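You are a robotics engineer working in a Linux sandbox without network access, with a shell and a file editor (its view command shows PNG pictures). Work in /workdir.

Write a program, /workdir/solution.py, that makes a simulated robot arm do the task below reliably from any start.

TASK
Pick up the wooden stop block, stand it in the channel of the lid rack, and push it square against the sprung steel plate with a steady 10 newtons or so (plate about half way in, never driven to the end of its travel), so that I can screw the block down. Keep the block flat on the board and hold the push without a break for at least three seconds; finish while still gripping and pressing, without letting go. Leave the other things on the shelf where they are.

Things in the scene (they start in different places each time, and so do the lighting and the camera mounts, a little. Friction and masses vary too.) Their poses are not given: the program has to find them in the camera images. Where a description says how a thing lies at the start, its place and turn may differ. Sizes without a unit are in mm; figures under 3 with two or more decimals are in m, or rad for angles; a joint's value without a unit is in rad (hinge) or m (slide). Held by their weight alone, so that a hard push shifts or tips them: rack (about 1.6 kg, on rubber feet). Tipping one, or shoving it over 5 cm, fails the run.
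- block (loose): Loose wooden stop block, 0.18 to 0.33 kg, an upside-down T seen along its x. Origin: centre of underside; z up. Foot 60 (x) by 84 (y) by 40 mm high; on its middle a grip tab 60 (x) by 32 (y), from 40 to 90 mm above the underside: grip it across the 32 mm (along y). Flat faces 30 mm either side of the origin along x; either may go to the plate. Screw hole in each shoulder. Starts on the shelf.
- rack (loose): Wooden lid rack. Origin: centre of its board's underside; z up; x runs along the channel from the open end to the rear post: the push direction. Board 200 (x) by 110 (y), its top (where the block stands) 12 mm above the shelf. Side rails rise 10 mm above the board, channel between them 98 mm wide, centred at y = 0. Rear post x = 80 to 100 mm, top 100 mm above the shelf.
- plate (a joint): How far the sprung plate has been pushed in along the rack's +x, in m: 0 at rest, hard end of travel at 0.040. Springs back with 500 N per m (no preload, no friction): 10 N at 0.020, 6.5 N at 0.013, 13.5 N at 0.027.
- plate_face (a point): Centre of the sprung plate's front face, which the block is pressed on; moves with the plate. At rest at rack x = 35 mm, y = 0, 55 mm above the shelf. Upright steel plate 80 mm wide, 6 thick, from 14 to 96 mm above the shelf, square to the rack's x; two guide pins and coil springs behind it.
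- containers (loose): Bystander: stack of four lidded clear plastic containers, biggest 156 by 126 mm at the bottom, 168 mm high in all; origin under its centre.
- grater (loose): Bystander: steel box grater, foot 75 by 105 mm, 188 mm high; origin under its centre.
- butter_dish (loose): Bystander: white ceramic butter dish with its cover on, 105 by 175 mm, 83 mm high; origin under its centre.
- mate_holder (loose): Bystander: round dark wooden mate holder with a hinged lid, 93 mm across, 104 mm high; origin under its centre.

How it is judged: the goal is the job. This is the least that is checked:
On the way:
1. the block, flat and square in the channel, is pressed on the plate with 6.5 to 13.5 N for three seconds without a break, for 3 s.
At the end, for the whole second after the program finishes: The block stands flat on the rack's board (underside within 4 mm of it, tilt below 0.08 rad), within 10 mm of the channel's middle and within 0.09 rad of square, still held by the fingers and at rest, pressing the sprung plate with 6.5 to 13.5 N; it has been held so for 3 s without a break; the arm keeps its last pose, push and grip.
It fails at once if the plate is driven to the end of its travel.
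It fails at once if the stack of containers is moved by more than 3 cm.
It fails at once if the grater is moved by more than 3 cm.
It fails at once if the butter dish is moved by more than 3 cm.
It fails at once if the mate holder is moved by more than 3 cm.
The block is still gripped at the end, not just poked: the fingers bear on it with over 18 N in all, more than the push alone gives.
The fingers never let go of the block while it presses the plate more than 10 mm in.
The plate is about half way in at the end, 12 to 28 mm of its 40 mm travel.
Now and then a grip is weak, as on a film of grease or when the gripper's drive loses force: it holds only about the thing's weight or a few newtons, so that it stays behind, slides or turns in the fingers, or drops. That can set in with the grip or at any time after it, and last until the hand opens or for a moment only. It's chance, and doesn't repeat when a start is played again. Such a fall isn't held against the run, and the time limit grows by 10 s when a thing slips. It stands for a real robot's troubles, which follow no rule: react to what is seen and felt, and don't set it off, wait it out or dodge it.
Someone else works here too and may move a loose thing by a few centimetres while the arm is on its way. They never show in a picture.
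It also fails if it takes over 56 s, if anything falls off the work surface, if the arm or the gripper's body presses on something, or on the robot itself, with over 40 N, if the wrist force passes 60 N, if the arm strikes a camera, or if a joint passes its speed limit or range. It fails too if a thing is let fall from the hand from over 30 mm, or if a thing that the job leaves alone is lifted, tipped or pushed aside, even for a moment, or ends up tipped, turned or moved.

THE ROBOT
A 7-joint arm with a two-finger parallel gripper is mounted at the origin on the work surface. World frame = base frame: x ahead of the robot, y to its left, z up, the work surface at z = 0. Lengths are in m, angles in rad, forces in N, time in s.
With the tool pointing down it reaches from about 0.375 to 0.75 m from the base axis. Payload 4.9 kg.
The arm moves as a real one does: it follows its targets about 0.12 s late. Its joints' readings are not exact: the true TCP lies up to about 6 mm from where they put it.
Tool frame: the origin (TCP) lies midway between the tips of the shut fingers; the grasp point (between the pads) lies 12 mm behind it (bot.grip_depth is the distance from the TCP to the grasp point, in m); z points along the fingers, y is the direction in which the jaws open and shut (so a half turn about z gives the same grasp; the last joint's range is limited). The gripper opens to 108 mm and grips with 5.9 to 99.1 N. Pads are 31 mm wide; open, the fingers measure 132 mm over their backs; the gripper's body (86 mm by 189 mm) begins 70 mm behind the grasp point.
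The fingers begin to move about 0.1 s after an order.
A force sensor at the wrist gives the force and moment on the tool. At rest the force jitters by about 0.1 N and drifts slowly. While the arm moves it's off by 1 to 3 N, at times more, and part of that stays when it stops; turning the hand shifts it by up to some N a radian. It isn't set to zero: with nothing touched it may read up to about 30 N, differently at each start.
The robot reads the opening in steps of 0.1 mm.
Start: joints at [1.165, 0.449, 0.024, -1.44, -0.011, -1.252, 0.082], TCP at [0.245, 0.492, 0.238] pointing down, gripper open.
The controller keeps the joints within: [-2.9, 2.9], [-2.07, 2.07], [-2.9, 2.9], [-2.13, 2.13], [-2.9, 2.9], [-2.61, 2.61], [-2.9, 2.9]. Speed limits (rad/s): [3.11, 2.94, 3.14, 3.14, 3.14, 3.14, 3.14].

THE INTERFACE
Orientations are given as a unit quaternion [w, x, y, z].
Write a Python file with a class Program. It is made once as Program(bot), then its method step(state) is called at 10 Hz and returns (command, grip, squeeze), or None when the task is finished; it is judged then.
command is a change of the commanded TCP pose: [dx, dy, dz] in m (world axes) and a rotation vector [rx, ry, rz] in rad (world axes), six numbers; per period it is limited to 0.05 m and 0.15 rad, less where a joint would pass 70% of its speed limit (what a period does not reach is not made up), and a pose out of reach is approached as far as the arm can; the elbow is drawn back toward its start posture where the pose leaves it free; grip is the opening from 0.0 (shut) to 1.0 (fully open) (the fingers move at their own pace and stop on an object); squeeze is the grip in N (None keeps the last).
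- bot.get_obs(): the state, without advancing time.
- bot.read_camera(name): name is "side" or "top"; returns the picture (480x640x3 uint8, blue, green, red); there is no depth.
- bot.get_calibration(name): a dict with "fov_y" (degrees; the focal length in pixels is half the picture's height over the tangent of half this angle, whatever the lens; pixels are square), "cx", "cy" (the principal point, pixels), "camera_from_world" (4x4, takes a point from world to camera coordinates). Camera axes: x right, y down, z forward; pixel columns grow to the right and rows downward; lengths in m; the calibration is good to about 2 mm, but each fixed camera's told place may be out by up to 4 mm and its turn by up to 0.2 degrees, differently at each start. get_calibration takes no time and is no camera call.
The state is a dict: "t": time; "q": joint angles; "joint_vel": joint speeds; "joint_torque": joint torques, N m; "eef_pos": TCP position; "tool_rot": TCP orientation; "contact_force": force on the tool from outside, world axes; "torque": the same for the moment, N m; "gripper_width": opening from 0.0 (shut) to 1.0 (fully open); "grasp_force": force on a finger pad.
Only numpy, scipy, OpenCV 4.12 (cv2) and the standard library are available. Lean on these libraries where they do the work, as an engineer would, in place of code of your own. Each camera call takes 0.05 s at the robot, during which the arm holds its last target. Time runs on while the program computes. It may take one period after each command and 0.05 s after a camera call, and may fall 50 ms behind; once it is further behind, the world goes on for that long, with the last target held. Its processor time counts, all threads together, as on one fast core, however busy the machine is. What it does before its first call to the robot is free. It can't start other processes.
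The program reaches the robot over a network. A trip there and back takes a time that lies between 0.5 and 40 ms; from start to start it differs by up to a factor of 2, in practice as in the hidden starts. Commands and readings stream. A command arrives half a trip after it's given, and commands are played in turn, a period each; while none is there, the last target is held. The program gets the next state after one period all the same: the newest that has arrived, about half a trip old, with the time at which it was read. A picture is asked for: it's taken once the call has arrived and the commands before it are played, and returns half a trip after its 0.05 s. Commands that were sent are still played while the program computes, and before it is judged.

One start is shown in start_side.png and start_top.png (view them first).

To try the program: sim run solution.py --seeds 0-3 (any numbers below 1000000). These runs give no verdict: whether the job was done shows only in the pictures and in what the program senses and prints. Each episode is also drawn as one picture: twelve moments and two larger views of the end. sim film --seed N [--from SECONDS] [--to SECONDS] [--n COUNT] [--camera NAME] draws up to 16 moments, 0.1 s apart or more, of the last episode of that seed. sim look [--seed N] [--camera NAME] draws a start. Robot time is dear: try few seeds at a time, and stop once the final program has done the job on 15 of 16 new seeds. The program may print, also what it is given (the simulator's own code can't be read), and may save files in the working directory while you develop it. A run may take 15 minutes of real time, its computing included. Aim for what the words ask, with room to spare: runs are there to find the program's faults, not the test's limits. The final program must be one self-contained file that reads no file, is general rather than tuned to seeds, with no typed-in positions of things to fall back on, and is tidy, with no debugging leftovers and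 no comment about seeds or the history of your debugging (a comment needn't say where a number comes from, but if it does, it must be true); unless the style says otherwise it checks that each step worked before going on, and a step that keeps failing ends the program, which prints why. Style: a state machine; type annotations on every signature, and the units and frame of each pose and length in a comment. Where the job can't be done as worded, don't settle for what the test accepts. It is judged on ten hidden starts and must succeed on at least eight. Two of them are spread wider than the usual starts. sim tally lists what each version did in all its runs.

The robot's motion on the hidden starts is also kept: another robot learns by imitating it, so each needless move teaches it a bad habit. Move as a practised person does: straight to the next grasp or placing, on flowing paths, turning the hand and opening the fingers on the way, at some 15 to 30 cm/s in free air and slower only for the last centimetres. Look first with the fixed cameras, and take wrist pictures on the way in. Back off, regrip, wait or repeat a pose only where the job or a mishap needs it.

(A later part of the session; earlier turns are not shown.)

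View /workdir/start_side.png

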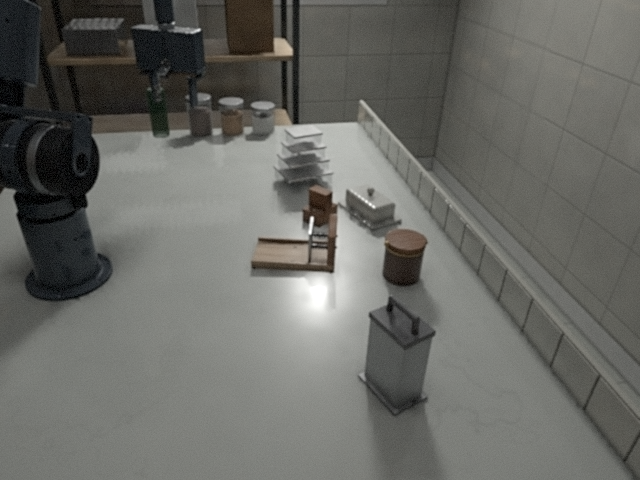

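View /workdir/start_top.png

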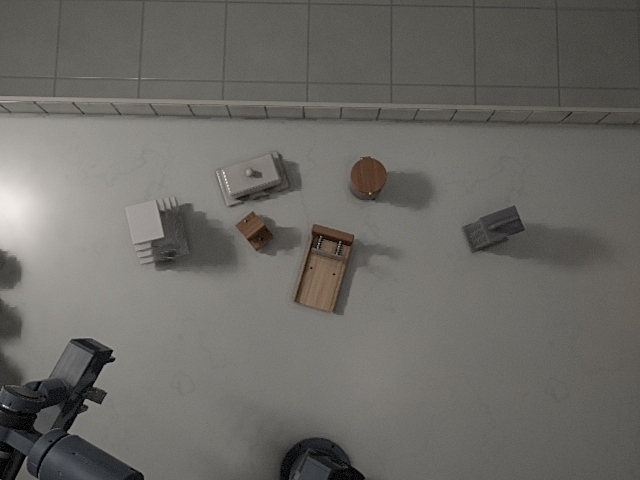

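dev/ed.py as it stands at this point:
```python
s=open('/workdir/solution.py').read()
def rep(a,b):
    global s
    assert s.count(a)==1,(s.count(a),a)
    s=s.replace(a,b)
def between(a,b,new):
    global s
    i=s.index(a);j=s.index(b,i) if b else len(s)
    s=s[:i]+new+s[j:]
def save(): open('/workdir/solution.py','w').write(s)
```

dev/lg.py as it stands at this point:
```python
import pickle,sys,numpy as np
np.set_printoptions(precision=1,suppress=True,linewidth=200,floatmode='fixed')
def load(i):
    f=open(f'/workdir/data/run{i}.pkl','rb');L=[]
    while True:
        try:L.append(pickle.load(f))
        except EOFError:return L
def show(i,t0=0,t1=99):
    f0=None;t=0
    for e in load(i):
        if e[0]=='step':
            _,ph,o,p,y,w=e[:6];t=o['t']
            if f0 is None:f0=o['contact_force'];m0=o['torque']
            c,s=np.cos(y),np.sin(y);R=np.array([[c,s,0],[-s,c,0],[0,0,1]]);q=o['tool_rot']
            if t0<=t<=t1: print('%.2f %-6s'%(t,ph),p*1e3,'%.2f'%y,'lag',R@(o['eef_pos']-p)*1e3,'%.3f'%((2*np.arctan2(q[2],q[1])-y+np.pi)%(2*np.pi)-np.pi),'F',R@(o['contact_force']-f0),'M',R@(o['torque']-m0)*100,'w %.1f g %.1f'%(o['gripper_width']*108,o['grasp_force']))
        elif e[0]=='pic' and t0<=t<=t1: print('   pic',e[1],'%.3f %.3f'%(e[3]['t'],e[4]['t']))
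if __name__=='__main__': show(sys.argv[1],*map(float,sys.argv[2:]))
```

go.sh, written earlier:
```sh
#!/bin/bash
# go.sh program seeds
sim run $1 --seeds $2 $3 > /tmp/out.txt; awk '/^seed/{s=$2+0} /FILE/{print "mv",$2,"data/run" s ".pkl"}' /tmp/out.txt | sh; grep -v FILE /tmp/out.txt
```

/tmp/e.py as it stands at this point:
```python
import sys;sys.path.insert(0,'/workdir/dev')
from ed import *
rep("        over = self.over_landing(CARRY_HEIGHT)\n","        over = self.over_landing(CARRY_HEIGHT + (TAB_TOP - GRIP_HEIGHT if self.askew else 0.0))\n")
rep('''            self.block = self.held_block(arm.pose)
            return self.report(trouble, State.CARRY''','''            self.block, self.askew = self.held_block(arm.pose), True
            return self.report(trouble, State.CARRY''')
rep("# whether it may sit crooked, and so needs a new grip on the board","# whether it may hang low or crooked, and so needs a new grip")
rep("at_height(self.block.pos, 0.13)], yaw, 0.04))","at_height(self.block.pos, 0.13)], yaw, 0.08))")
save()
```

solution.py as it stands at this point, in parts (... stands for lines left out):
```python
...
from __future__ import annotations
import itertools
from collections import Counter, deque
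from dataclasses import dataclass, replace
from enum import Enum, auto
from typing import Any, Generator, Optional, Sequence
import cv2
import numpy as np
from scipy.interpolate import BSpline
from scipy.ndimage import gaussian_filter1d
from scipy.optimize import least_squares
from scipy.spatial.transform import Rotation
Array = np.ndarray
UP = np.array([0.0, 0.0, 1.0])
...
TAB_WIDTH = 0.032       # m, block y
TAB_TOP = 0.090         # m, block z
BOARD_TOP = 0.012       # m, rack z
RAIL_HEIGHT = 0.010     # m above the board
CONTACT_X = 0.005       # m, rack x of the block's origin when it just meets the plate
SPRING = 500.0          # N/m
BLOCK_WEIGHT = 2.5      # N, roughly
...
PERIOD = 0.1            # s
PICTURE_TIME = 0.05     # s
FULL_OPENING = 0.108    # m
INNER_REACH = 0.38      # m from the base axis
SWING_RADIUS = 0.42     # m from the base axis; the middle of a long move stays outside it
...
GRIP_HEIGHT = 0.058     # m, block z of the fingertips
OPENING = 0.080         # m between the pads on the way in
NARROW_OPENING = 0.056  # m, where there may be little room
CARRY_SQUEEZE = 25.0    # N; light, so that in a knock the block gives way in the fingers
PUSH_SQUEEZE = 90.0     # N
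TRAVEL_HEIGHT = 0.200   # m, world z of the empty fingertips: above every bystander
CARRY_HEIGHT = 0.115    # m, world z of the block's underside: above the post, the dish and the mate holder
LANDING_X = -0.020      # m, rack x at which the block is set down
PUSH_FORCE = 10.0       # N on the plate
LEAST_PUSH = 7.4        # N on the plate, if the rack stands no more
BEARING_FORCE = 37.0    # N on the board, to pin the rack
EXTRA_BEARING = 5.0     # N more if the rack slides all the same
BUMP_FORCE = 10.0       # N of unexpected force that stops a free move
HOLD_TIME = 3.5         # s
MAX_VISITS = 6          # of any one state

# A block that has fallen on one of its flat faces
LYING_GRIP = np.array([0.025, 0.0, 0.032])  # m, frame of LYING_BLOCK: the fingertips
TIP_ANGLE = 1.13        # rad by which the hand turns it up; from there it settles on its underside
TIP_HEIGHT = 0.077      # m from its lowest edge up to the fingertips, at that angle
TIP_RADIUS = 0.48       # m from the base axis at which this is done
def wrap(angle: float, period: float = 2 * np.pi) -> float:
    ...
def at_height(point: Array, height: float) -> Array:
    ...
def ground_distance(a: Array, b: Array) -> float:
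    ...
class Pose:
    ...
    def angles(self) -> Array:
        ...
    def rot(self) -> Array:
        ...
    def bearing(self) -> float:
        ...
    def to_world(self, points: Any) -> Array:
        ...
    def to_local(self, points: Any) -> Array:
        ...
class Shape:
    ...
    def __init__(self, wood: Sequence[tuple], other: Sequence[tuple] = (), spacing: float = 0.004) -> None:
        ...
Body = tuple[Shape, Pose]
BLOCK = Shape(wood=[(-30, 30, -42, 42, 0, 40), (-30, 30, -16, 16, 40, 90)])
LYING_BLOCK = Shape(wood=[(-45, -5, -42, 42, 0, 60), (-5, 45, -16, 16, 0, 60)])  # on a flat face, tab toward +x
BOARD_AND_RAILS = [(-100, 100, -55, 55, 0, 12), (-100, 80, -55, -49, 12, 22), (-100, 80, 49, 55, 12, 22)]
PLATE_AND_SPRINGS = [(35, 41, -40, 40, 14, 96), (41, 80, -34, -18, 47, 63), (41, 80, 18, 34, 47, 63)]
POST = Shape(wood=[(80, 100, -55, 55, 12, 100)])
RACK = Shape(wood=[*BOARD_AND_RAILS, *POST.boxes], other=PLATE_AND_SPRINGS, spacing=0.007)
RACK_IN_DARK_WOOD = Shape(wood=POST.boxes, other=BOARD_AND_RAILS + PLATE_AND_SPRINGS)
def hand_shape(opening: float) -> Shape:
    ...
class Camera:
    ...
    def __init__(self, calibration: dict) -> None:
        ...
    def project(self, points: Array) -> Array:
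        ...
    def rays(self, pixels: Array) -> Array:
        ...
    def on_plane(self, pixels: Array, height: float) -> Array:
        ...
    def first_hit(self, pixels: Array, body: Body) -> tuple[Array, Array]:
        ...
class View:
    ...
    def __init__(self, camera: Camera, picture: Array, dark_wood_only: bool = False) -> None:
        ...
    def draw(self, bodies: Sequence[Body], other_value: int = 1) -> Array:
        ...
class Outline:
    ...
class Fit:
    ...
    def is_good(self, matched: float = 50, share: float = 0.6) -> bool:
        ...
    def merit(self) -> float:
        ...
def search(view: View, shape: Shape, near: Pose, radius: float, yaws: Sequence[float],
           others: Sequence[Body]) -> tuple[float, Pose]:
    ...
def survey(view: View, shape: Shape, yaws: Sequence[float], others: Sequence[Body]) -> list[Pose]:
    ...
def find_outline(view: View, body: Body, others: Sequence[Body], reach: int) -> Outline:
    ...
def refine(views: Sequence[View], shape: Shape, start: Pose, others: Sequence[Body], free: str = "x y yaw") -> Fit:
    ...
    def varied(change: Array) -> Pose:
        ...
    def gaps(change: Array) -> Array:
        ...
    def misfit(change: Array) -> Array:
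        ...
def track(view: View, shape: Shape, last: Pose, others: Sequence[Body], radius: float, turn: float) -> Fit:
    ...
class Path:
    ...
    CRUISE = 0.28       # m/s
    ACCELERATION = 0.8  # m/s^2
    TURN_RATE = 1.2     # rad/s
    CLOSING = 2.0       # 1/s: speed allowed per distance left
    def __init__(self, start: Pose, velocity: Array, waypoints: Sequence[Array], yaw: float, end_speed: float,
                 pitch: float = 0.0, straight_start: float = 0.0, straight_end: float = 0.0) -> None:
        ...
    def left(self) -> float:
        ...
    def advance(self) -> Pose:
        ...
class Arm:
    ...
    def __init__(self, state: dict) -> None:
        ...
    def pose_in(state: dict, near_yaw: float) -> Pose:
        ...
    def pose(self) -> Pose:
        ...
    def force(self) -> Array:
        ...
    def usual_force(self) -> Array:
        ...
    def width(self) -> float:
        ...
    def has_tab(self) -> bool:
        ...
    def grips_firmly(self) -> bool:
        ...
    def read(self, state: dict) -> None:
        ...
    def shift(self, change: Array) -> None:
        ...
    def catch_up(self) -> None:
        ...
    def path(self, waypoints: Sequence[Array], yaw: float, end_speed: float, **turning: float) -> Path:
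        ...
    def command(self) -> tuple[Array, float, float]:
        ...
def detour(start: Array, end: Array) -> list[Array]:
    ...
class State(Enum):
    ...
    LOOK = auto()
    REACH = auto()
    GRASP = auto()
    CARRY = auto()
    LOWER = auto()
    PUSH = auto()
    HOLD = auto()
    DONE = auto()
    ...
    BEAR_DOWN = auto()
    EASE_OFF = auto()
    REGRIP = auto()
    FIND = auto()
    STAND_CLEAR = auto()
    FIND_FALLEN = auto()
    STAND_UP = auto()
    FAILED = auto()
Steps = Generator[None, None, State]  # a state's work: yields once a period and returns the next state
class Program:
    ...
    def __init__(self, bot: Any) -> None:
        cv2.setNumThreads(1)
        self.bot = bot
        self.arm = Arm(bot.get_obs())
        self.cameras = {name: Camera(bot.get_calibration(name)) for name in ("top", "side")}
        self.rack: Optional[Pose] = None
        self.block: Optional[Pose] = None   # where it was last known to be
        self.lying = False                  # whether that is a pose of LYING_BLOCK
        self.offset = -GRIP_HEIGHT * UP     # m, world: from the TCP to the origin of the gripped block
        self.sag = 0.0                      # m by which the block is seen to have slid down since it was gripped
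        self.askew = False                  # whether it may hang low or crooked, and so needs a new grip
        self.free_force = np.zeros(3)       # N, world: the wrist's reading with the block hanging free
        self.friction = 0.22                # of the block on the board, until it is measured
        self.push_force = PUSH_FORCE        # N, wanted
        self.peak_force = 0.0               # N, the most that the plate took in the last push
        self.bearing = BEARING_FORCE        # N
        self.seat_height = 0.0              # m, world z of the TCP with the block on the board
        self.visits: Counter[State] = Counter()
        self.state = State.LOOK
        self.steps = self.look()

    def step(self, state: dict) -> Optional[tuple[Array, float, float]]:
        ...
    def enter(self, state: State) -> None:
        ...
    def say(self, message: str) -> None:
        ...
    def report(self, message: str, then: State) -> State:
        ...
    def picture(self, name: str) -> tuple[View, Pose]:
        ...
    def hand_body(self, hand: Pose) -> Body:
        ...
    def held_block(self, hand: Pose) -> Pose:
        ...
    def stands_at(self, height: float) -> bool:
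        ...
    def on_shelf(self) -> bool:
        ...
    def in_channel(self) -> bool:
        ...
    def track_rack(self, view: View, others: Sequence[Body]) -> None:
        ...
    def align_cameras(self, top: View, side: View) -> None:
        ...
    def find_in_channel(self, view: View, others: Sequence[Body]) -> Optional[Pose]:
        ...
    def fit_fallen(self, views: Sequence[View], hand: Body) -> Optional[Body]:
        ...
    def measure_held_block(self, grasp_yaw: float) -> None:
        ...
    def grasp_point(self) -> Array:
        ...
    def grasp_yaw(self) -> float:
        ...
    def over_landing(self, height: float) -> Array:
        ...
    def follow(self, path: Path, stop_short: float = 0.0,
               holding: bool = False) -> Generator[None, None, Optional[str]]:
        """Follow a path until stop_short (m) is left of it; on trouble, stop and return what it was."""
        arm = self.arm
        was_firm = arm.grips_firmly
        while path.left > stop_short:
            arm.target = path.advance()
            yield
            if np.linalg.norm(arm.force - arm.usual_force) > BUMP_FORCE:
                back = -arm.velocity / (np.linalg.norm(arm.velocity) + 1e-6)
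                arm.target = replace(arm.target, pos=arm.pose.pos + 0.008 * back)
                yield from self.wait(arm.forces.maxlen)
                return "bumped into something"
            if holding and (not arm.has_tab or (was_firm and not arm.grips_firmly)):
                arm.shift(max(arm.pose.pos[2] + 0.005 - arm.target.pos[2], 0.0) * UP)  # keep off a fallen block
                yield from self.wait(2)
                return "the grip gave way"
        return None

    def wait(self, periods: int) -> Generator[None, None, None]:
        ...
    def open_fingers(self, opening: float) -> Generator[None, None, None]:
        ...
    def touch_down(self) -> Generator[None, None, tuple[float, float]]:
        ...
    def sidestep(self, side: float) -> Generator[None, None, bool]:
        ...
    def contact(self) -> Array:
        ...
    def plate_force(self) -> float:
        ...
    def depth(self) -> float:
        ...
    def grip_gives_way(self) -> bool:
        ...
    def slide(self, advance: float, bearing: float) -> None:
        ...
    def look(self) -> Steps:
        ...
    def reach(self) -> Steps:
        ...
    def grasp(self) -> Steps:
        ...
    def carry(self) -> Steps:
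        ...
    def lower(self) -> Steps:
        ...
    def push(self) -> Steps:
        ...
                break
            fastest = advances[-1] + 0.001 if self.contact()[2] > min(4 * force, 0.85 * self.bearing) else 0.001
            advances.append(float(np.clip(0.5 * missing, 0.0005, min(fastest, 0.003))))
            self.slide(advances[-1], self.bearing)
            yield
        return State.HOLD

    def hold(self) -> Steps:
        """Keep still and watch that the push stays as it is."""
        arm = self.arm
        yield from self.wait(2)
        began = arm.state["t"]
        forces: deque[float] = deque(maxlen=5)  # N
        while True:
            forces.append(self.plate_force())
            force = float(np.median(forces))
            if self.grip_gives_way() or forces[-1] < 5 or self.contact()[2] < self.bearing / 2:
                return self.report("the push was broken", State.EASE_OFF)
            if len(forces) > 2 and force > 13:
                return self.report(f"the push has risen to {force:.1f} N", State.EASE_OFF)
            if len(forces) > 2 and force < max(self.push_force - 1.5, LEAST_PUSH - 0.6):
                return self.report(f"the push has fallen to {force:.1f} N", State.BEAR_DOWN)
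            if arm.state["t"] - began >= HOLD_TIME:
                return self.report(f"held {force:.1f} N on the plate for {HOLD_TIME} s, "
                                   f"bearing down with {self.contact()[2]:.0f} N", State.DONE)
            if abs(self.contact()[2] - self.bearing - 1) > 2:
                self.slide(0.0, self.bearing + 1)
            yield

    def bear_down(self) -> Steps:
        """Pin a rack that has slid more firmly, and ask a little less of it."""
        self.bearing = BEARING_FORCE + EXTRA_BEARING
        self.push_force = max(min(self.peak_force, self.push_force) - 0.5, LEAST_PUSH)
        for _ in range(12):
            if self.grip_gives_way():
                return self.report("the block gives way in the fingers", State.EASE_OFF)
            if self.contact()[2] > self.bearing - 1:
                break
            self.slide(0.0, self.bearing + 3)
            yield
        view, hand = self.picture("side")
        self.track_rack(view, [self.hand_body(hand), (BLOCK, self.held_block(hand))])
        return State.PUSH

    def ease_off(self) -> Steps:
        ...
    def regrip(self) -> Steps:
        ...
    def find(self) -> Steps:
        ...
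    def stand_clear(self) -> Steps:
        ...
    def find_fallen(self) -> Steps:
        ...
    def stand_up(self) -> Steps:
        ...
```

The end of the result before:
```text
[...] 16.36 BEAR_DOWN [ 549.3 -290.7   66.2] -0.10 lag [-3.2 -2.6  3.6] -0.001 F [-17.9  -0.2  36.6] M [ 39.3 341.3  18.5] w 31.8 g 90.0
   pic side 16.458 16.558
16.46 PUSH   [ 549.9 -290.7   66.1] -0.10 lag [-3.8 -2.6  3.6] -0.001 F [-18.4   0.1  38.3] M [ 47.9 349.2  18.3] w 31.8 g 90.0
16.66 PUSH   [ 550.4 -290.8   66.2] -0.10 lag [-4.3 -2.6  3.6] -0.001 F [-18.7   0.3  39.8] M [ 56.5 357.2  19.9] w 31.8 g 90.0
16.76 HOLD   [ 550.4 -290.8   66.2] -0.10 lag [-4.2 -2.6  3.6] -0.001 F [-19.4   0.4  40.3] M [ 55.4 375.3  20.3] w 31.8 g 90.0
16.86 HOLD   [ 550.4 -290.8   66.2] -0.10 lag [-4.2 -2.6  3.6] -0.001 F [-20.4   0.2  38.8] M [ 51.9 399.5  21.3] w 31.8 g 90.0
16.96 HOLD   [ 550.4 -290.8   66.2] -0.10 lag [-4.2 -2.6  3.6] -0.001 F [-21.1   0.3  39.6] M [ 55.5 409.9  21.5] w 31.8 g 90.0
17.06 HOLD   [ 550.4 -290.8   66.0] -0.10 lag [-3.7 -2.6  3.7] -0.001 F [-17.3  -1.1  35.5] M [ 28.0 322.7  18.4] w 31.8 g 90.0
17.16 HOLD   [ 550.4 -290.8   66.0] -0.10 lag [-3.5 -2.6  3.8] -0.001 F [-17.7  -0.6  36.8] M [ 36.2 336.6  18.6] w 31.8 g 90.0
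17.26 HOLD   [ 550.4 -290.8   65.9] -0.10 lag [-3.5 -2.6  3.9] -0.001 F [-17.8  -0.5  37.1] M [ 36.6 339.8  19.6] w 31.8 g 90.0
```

```bash
cd /workdir && cat > /tmp/e.py <<'EOF'
import sys;sys.path.insert(0,'/workdir/dev')
from ed import *
between("BEARING_FORCE = ","BUMP_FORCE",'''PUSH_BEARING = 41.0     # N on the board, to pin the rack while the block slides
EXTRA_BEARING = 2.0     # N more if the rack slides all the same
HOLD_BEARING = 35.0     # N on the board once the block is at rest
''')
rep("self.bearing = BEARING_FORCE        # N","self.bearing = PUSH_BEARING         # N")
rep("self.bearing = BEARING_FORCE + EXTRA_BEARING","self.bearing = PUSH_BEARING + EXTRA_BEARING")
between("    def hold(","    def bear_down(",'''    def hold(self) -> Steps:
        """Take the sliding friction off the rack, then keep still and watch that the push stays as it is."""
        arm = self.arm
        forces = []  # N
        for _ in range(2):
            yield
            forces.append(self.plate_force())
        force = float(np.mean(forces))
        if force > 13:
            return self.report(f"the plate takes {force:.1f} N", State.EASE_OFF)
        if force < max(self.push_force - 1.2, LEAST_PUSH - 0.4):
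            return self.report(f"the push has fallen to {force:.1f} N", State.BEAR_DOWN)
        began, depth = arm.state["t"], self.depth()
        arm.shift(self.rack.rot @ [-0.001, 0.0, 0.0005])
        while arm.state["t"] - began < HOLD_TIME:
            yield
            along, _, bearing = self.contact()
            if self.grip_gives_way() or -along < force / 2 or bearing < 20 or abs(self.depth() - depth) > 0.003:
                return self.report("the push was broken", State.EASE_OFF)
            excess = -along - force - 2  # N by which the hand pushes harder than it need
            if abs(excess) > 2 or abs(bearing - HOLD_BEARING) > 3:
                self.slide(-4e-5 * excess, HOLD_BEARING)
        return self.report(f"held {force:.1f} N on the plate for {HOLD_TIME} s; the hand pushes with {-along:.0f} N "
                           f"and bears down with {bearing:.0f} N", State.DONE)

''')
save()
EOF
python3 /tmp/e.py; dev/go.sh dev/w.py 34,36 | grep -v printed; for s in 34 36; do python3 dev/lg.py $s | cut -c1-150 | grep 'PUSH\|HOLD\|BEAR' | tail -n +10| awk 'NR<40 || NR%3==0'; echo; done
```

```text
seed 34: ran (17.89 s, 0.18 s of it while the program computed)
  peaks (forces smoothed over 0.04 s; joint_speed as a share of its limit): {'wrist_N': 51.37, 'joint_speed': 0.17}
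    10.0 s, PUSH: the rack slid
    10.7 s, HOLD: the push has fallen to 6.3 N
    11.2 s, HOLD: the push has fallen to 6.4 N
    11.8 s, HOLD: the push has fallen to 6.5 N
    12.4 s, HOLD: the push has fallen to 6.3 N
    16.5 s, HOLD: held 7.1 N on the plate for 3.5 s; the hand pushes with 10 N and bears down with 33 N
       0.0 REACH > 3.3 GRASP > 3.7 CARRY[  4.  -3. -58.] > 7.0 LOWER[  1.  -4. -58.] > 8.1 PUSH > 10.0 BEAR_DOWN > 10.2 PUSH > 10.5 HOLD > 10.7 BEAR_DOWN > 10.8 PUSH > 11.0 HOLD > 11.2 BEAR_DOWN > 11.3 PUSH > 11.6 HOLD > 11.8 BEAR_DOWN > 11.9 PUSH > 12.2 HOLD > 12.4 BEAR_DOWN > 12.5 PUSH > 12.8 HOLD > 16.5 DONE
      END rack moved [0.9 0.1] depth 17.7 seen 18.1 (28 0.76) mu 0.204 [-10.4  -1.5  33.2]
seed 36: ran (16.14 s, 0.18 s of it while the program computed)
  peaks (forces smoothed over 0.04 s; joint_speed as a share of its limit): {'wrist_N': 44.73, 'joint_speed': 0.3}
    14.7 s, HOLD: held 9.7 N on the plate for 3.5 s; the hand pushes with 13 N and bears down with 36 N
       0.0 REACH > 3.3 GRASP > 3.7 CARRY[  4.   5. -58.] > 7.6 LOWER[  2.  -3. -58.] > 8.8 PUSH > 11.0 HOLD > 14.7 DONE
      END rack moved [0.1 0.4] depth 21.7 seen 22.6 (20 0.87) mu 0.195 [-12.5  -1.9  36.2]
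seed 34 drawn, picture: /workdir/pics/film_113_34.png
seed 36 drawn, picture: /workdir/pics/film_113_36.png
2 run
8.97 PUSH   [ 481.4 -176.7   67.6] 0.14 lag [-8.0 -2.0  2.8] -0.001 F [-7.9  0.1 37.0] M [ 45.5 169.2  16.6] w 31.8 g 90.0
9.07 PUSH   [ 484.4 -176.2   67.6] 0.14 lag [-8.0 -2.0  2.8] -0.001 F [-8.2  0.4 36.5] M [ 44.6 168.7  14.9] w 31.8 g 90.0
9.18 PUSH   [ 487.3 -175.8   67.5] 0.14 lag [-8.1 -2.1  2.9] -0.001 F [-8.7  0.6 37.3] M [ 44.5 180.8  18.1] w 31.8 g 90.0
9.28 PUSH   [ 490.3 -175.4   67.6] 0.14 lag [-8.5 -2.0  2.8] -0.001 F [-10.0   0.8  39.0] M [ 46.7 210.1  23.2] w 31.8 g 90.0
9.38 PUSH   [ 493.3 -175.0   67.6] 0.14 lag [-9.0 -2.1  2.8] -0.001 F [-12.0   0.7  39.0] M [ 45.9 235.1  28.9] w 31.8 g 90.0
9.47 PUSH   [ 496.3 -174.6   67.6] 0.14 lag [-9.4 -2.1  2.7] -0.001 F [-12.5   0.4  40.2] M [ 45.4 264.1  32.0] w 31.8 g 90.0
9.57 PUSH   [ 498.4 -174.3   67.7] 0.14 lag [-9.1 -2.1  2.7] -0.001 F [-14.5   0.9  41.2] M [ 44.0 292.6  37.9] w 31.8 g 90.0
9.68 PUSH   [ 499.9 -174.1   67.8] 0.14 lag [-8.1 -2.1  2.6] -0.001 F [-15.1   1.3  41.8] M [ 43.3 321.5  40.9] w 31.8 g 90.0
9.78 PUSH   [ 501.1 -173.9   67.8] 0.14 lag [-7.2 -2.0  2.5] -0.000 F [-16.4   0.9  41.2] M [ 41.1 344.3  46.0] w 31.8 g 90.0
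9.88 PUSH   [ 501.7 -173.8   67.9] 0.14 lag [-6.3 -2.0  2.5] -0.000 F [-17.4   1.3  40.9] M [ 37.8 358.7  49.1] w 31.8 g 90.0
9.97 BEAR_DOWN [ 501.7 -173.8   67.7] 0.14 lag [-4.8 -2.1  2.6] -0.001 F [-13.6   0.0  35.6] M [  5.5 272.4  33.5] w 31.8 g 90.0
10.07 BEAR_DOWN [ 501.7 -173.8   67.5] 0.14 lag [-3.3 -2.1  2.8] -0.001 F [-13.9   0.1  36.4] M [ 16.7 285.7  34.6] w 31.8 g 90.0
10.18 PUSH   [ 502.7 -173.7   67.5] 0.14 lag [-4.0 -2.2  2.7] -0.001 F [-15.0   1.0  41.0] M [ 36.3 301.9  35.9] w 31.8 g 90.0
10.36 PUSH   [ 504.2 -173.4   67.8] 0.14 lag [-5.5 -2.2  2.5] -0.001 F [-16.4   2.3  48.6] M [ 72.7 326.6  38.4] w 31.8 g 90.0
10.46 HOLD   [ 504.2 -173.4   67.8] 0.14 lag [-5.3 -2.2  2.6] -0.001 F [-17.4   1.1  40.8] M [ 34.7 361.9  39.2] w 31.8 g 90.0
10.56 HOLD   [ 504.2 -173.4   67.8] 0.14 lag [-4.0 -2.3  2.6] -0.001 F [-13.9  -0.4  35.5] M [  6.7 278.3  34.8] w 31.8 g 90.0
10.66 BEAR_DOWN [ 504.2 -173.4   67.6] 0.14 lag [-2.9 -2.3  2.7] -0.001 F [-14.6  -0.1  37.9] M [ 18.5 293.9  34.7] w 31.8 g 90.0
10.76 PUSH   [ 505.2 -173.3   67.7] 0.14 lag [-3.8 -2.3  2.6] -0.001 F [-15.0   0.9  43.2] M [ 40.5 298.0  36.8] w 31.8 g 90.0
10.94 PUSH   [ 506.6 -173.1   67.9] 0.14 lag [-5.2 -2.4  2.4] -0.001 F [-16.0   1.9  48.3] M [ 61.9 317.5  37.2] w 31.8 g 90.0
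11.04 HOLD   [ 506.6 -173.1   67.9] 0.14 lag [-5.2 -2.3  2.4] -0.001 F [-17.2   0.2  38.8] M [ 20.4 347.0  37.8] w 31.8 g 90.0
11.14 HOLD   [ 506.6 -173.1   67.9] 0.14 lag [-3.7 -2.3  2.4] -0.001 F [-13.3  -0.7  33.8] M [  4.6 266.0  32.3] w 31.8 g 90.0
11.24 BEAR_DOWN [ 506.6 -173.1   67.7] 0.14 lag [-2.7 -2.3  2.6] -0.001 F [-14.3  -0.6  35.0] M [  5.3 275.4  32.3] w 31.8 g 90.0
11.34 PUSH   [ 507.6 -173.0   67.6] 0.14 lag [-3.7 -2.3  2.6] -0.001 F [-14.5   0.3  39.4] M [ 27.8 279.1  33.2] w 31.8 g 90.0
11.53 PUSH   [ 508.4 -172.8   67.8] 0.14 lag [-4.6 -2.3  2.5] -0.001 F [-15.6   1.3  44.5] M [ 50.2 301.2  33.9] w 31.8 g 90.0
11.62 HOLD   [ 508.4 -172.8   67.8] 0.14 lag [-4.5 -2.3  2.5] -0.001 F [-17.1  -0.2  38.0] M [ 18.5 328.8  35.5] w 31.8 g 90.0
11.72 HOLD   [ 508.4 -172.8   67.8] 0.14 lag [-3.6 -2.3  2.5] -0.001 F [-14.0  -0.7  34.1] M [  2.8 263.9  27.2] w 31.8 g 90.0
11.82 BEAR_DOWN [ 508.4 -172.8   67.6] 0.14 lag [-2.9 -2.3  2.7] -0.001 F [-14.3  -0.5  36.0] M [ 13.8 279.4  26.3] w 31.8 g 90.0
11.93 PUSH   [ 509.4 -172.7   67.6] 0.14 lag [-3.9 -2.3  2.7] -0.001 F [-15.0   0.6  40.9] M [ 36.3 290.2  26.6] w 31.8 g 90.0
12.11 PUSH   [ 510.0 -172.6   67.7] 0.14 lag [-4.4 -2.3  2.5] -0.001 F [-16.1   1.5  45.1] M [ 55.0 310.2  28.1] w 31.8 g 90.0
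12.21 HOLD   [ 510.0 -172.6   67.7] 0.14 lag [-4.3 -2.3  2.6] -0.001 F [-17.4   0.2  38.8] M [ 26.2 336.2  29.3] w 31.8 g 90.0
12.31 HOLD   [ 510.0 -172.6   67.7] 0.14 lag [-3.5 -2.3  2.6] -0.002 F [-13.7  -1.0  34.9] M [  3.2 261.5  21.5] w 31.8 g 90.0
12.41 BEAR_DOWN [ 510.0 -172.6   67.5] 0.14 lag [-3.0 -2.3  2.7] -0.001 F [-14.5  -0.3  36.8] M [ 13.6 278.6  20.9] w 31.8 g 90.0
12.51 PUSH   [ 510.6 -172.6   67.5] 0.14 lag [-3.6 -2.3  2.7] -0.002 F [-15.6   0.8  41.0] M [ 41.5 298.2  22.3] w 31.8 g 90.0
12.69 PUSH   [ 511.1 -172.5   67.7] 0.14 lag [-4.1 -2.3  2.5] -0.002 F [-16.5   1.6  45.8] M [ 60.0 313.8  23.8] w 31.8 g 90.0
12.79 HOLD   [ 511.1 -172.5   67.7] 0.14 lag [-4.0 -2.3  2.6] -0.002 F [-17.2   0.4  39.6] M [ 32.8 327.6  24.2] w 31.8 g 90.0
12.89 HOLD   [ 511.1 -172.5   67.7] 0.14 lag [-3.7 -2.3  2.6] -0.002 F [-14.1  -0.6  34.9] M [  6.8 267.4  20.3] w 31.8 g 90.0
12.99 HOLD   [ 510.1 -172.6   68.2] 0.14 lag [-2.1 -2.3  2.0] -0.002 F [-15.8   0.0  37.5] M [ 24.8 303.7  20.3] w 31.8 g 90.0
13.09 HOLD   [ 509.8 -172.7   68.4] 0.14 lag [-1.8 -2.3  1.9] -0.002 F [-16.2   0.7  40.7] M [ 42.6 306.9  22.7] w 31.8 g 90.0
13.19 HOLD   [ 509.7 -172.7   68.5] 0.14 lag [-1.7 -2.2  1.8] -0.002 F [-13.4   0.1  35.3] M [ 19.2 246.5  22.3] w 31.8 g 90.0
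13.49 HOLD   [ 509.6 -172.7   68.4] 0.14 lag [-1.6 -2.3  1.8] -0.001 F [-10.6  -1.1  30.6] M [ -2.0 195.4  20.2] w 31.8 g 90.0
13.79 HOLD   [ 509.6 -172.7   68.4] 0.14 lag [-1.6 -2.2  1.8] -0.001 F [-10.3  -1.1  30.7] M [ -2.7 192.9  20.7] w 31.8 g 90.0
14.09 HOLD   [ 509.6 -172.7   68.4] 0.14 lag [-1.6 -2.2  1.8] -0.001 F [-10.4  -1.2  30.8] M [ -2.6 192.7  19.3] w 31.8 g 90.0
14.39 HOLD   [ 509.6 -172.7   68.4] 0.14 lag [-1.6 -2.2  1.8] -0.001 F [-10.4  -1.1  30.7] M [ -2.7 193.3  19.7] w 31.8 g 90.0
14.69 HOLD   [ 509.6 -172.7   68.4] 0.14 lag [-1.6 -2.3  1.8] -0.001 F [-10.3  -1.1  30.8] M [ -1.3 191.8  19.9] w 31.8 g 90.0
14.99 HOLD   [ 509.6 -172.7   68.4] 0.14 lag [-1.6 -2.3  1.8] -0.001 F [-10.4  -1.1  30.8] M [ -2.2 192.2  19.8] w 31.8 g 90.0
15.29 HOLD   [ 509.6 -172.7   68.4] 0.14 lag [-1.6 -2.2  1.8] -0.001 F [-10.5  -1.3  30.8] M [ -2.2 192.8  20.8] w 31.8 g 90.0
15.59 HOLD   [ 509.6 -172.7   68.4] 0.14 lag [-1.6 -2.2  1.8] -0.001 F [-10.3  -1.1  30.6] M [ -1.4 192.2  20.0] w 31.8 g 90.0
15.89 HOLD   [ 509.6 -172.7   68.4] 0.14 lag [-1.6 -2.3  1.8] -0.001 F [-10.4  -1.1  30.6] M [ -3.0 191.8  20.6] w 31.8 g 90.0
16.19 HOLD   [ 509.6 -172.7   68.4] 0.14 lag [-1.6 -2.2  1.8] -0.001 F [-10.5  -1.2  30.6] M [ -2.1 192.4  20.3] w 31.8 g 90.0

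9.72 PUSH   [ 526.8 -288.4   65.9] -0.10 lag [-8.6 -2.3  3.5] -0.002 F [-7.2  0.6 37.2] M [133.0 254.1  15.2] w 31.8 g 90.0
9.82 PUSH   [ 529.8 -288.7   65.8] -0.10 lag [-8.6 -2.3  3.6] -0.002 F [-7.7  0.6 37.3] M [132.5 255.4  15.2] w 31.8 g 90.0
9.93 PUSH   [ 532.8 -289.0   65.8] -0.10 lag [-8.6 -2.4  3.6] -0.002 F [-7.6  0.4 36.7] M [133.6 255.7  15.2] w 31.8 g 90.0
10.03 PUSH   [ 535.7 -289.3   65.7] -0.10 lag [-8.8 -2.4  3.6] -0.002 F [-8.2  0.3 37.7] M [135.9 272.7  19.6] w 31.8 g 90.0
10.12 PUSH   [ 538.7 -289.6   65.7] -0.10 lag [-9.2 -2.4  3.6] -0.002 F [-9.6  0.7 38.5] M [141.4 299.9  22.1] w 31.8 g 90.0
10.22 PUSH   [ 541.7 -289.9   65.7] -0.10 lag [-9.6 -2.5  3.6] -0.002 F [-11.1   0.8  39.2] M [145.8 320.9  27.8] w 31.8 g 90.0
10.32 PUSH   [ 544.7 -290.1   65.8] -0.10 lag [-10.0  -2.5   3.5] -0.002 F [-12.6   1.4  40.1] M [149.0 344.8  33.7] w 31.8 g 90.0
10.43 PUSH   [ 546.8 -290.3   65.8] -0.10 lag [-9.4 -2.6  3.5] -0.001 F [-14.1   1.6  40.5] M [151.4 365.4  39.0] w 31.8 g 90.0
10.53 PUSH   [ 548.0 -290.3   65.9] -0.10 lag [-8.1 -2.7  3.4] -0.001 F [-15.3   2.0  40.9] M [152.8 385.4  43.8] w 31.8 g 90.0
10.62 PUSH   [ 548.8 -290.4   65.9] -0.10 lag [-6.7 -2.7  3.3] -0.001 F [-16.7   1.3  41.5] M [153.6 403.7  47.7] w 31.8 g 90.0
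10.72 PUSH   [ 549.4 -290.4   66.0] -0.10 lag [-5.8 -2.8  3.3] -0.001 F [-16.9   1.6  41.5] M [149.7 411.9  49.0] w 31.8 g 90.0
10.82 PUSH   [ 549.9 -290.4   66.0] -0.10 lag [-5.3 -2.7  3.3] -0.001 F [-17.3   1.2  40.2] M [139.6 412.3  49.2] w 31.8 g 90.0
10.93 PUSH   [ 550.4 -290.5   66.0] -0.10 lag [-5.2 -2.8  3.3] -0.001 F [-17.2   0.7  39.1] M [126.6 411.6  47.7] w 31.8 g 90.0
11.03 HOLD   [ 550.4 -290.5   66.0] -0.10 lag [-4.7 -2.7  3.2] -0.001 F [-17.7  -0.1  38.7] M [116.8 414.4  48.2] w 31.8 g 90.0
11.12 HOLD   [ 550.4 -290.5   66.0] -0.10 lag [-4.2 -2.7  3.3] -0.001 F [-17.6  -0.4  38.5] M [108.6 416.9  46.8] w 31.8 g 90.0
11.22 HOLD   [ 549.4 -290.4   66.5] -0.10 lag [-2.9 -2.7  2.8] -0.001 F [-17.7  -0.8  38.7] M [ 97.2 416.2  45.0] w 31.8 g 90.0
11.32 HOLD   [ 549.1 -290.4   66.7] -0.10 lag [-2.6 -2.7  2.6] -0.001 F [-17.9  -0.9  39.1] M [102.8 420.4  44.9] w 31.8 g 90.0
11.43 HOLD   [ 549.0 -290.4   66.8] -0.10 lag [-2.5 -2.7  2.4] -0.001 F [-15.5  -1.0  38.4] M [ 97.5 365.4  44.2] w 31.8 g 90.0
11.53 HOLD   [ 549.0 -290.4   66.8] -0.10 lag [-2.5 -2.7  2.5] -0.001 F [-13.6  -1.6  35.5] M [ 77.5 341.4  44.5] w 31.8 g 90.0
11.62 HOLD   [ 549.0 -290.4   66.8] -0.10 lag [-2.5 -2.7  2.5] -0.001 F [-12.9  -1.8  34.1] M [ 67.3 326.3  40.1] w 31.8 g 90.0
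11.72 HOLD   [ 549.0 -290.4   66.8] -0.10 lag [-2.5 -2.7  2.5] -0.001 F [-12.7  -1.9  33.9] M [ 66.7 321.9  37.2] w 31.8 g 90.0
11.82 HOLD   [ 549.0 -290.4   66.8] -0.10 lag [-2.5 -2.7  2.5] -0.001 F [-12.7  -2.0  34.1] M [ 66.1 321.5  39.5] w 31.8 g 90.0
11.93 HOLD   [ 549.0 -290.4   66.8] -0.10 lag [-2.5 -2.7  2.5] -0.001 F [-12.6  -1.9  34.1] M [ 65.3 322.4  38.0] w 31.8 g 90.0
12.03 HOLD   [ 549.0 -290.4   66.8] -0.10 lag [-2.5 -2.7  2.5] -0.001 F [-12.6  -1.9  34.1] M [ 66.6 320.4  37.9] w 31.8 g 90.0
12.12 HOLD   [ 549.0 -290.4   66.8] -0.10 lag [-2.5 -2.7  2.5] -0.001 F [-12.8  -2.0  34.0] M [ 66.2 321.6  36.8] w 31.8 g 90.0
12.22 HOLD   [ 549.0 -290.4   66.8] -0.10 lag [-2.5 -2.7  2.5] -0.001 F [-12.6  -2.0  34.0] M [ 67.2 321.2  37.5] w 31.8 g 90.0
12.32 HOLD   [ 549.0 -290.4   66.8] -0.10 lag [-2.5 -2.6  2.5] -0.001 F [-12.7  -2.0  34.2] M [ 66.6 320.8  38.4] w 31.8 g 90.0
12.43 HOLD   [ 549.0 -290.4   66.8] -0.10 lag [-2.6 -2.7  2.5] -0.001 F [-12.8  -2.0  34.1] M [ 66.0 323.1  37.4] w 31.8 g 90.0
12.53 HOLD   [ 549.0 -290.4   66.8] -0.10 lag [-2.5 -2.7  2.5] -0.001 F [-12.6  -1.9  34.1] M [ 66.3 322.3  37.8] w 31.8 g 90.0
12.62 HOLD   [ 549.0 -290.4   66.8] -0.10 lag [-2.6 -2.7  2.5] -0.001 F [-12.5  -1.9  34.1] M [ 66.5 321.4  37.6] w 31.8 g 90.0
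12.72 HOLD   [ 549.0 -290.4   66.8] -0.10 lag [-2.5 -2.7  2.5] -0.001 F [-12.7  -2.0  34.1] M [ 64.2 321.6  38.0] w 31.8 g 90.0
12.82 HOLD   [ 549.0 -290.4   66.8] -0.10 lag [-2.5 -2.7  2.5] -0.001 F [-12.7  -1.9  34.1] M [ 65.4 321.6  38.4] w 31.8 g 90.0
12.93 HOLD   [ 549.0 -290.4   66.8] -0.10 lag [-2.5 -2.7  2.5] -0.001 F [-12.7  -1.9  34.0] M [ 66.0 320.7  37.3] w 31.8 g 90.0
13.03 HOLD   [ 549.0 -290.4   66.8] -0.10 lag [-2.5 -2.7  2.5] -0.001 F [-12.7  -2.0  34.1] M [ 65.5 321.0  37.2] w 31.8 g 90.0
13.12 HOLD   [ 549.0 -290.4   66.8] -0.10 lag [-2.5 -2.7  2.5] -0.001 F [-12.8  -2.0  34.1] M [ 65.8 320.9  38.5] w 31.8 g 90.0
13.22 HOLD   [ 549.0 -290.4   66.8] -0.10 lag [-2.5 -2.7  2.5] -0.001 F [-12.6  -1.9  34.1] M [ 65.9 322.7  38.3] w 31.8 g 90.0
13.32 HOLD   [ 549.0 -290.4   66.8] -0.10 lag [-2.5 -2.7  2.5] -0.001 F [-12.7  -2.0  34.1] M [ 66.3 323.1  38.8] w 31.8 g 90.0
13.43 HOLD   [ 549.0 -290.4   66.8] -0.10 lag [-2.5 -2.7  2.5] -0.001 F [-12.6  -2.0  34.1] M [ 66.5 322.3  37.3] w 31.8 g 90.0
13.53 HOLD   [ 549.0 -290.4   66.8] -0.10 lag [-2.5 -2.7  2.5] -0.001 F [-12.7  -2.0  34.2] M [ 65.1 322.0  37.9] w 31.8 g 90.0
13.82 HOLD   [ 549.0 -290.4   66.8] -0.10 lag [-2.6 -2.7  2.5] -0.001 F [-12.6  -1.9  34.2] M [ 67.3 322.0  37.0] w 31.8 g 90.0
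14.12 HOLD   [ 549.0 -290.4   66.8] -0.10 lag [-2.5 -2.7  2.5] -0.001 F [-12.7  -2.0  34.2] M [ 65.9 321.5  37.6] w 31.8 g 90.0
14.43 HOLD   [ 549.0 -290.4   66.8] -0.10 lag [-2.5 -2.7  2.5] -0.001 F [-12.5  -1.9  34.2] M [ 65.4 321.4  38.6] w 31.8 g 90.0
```

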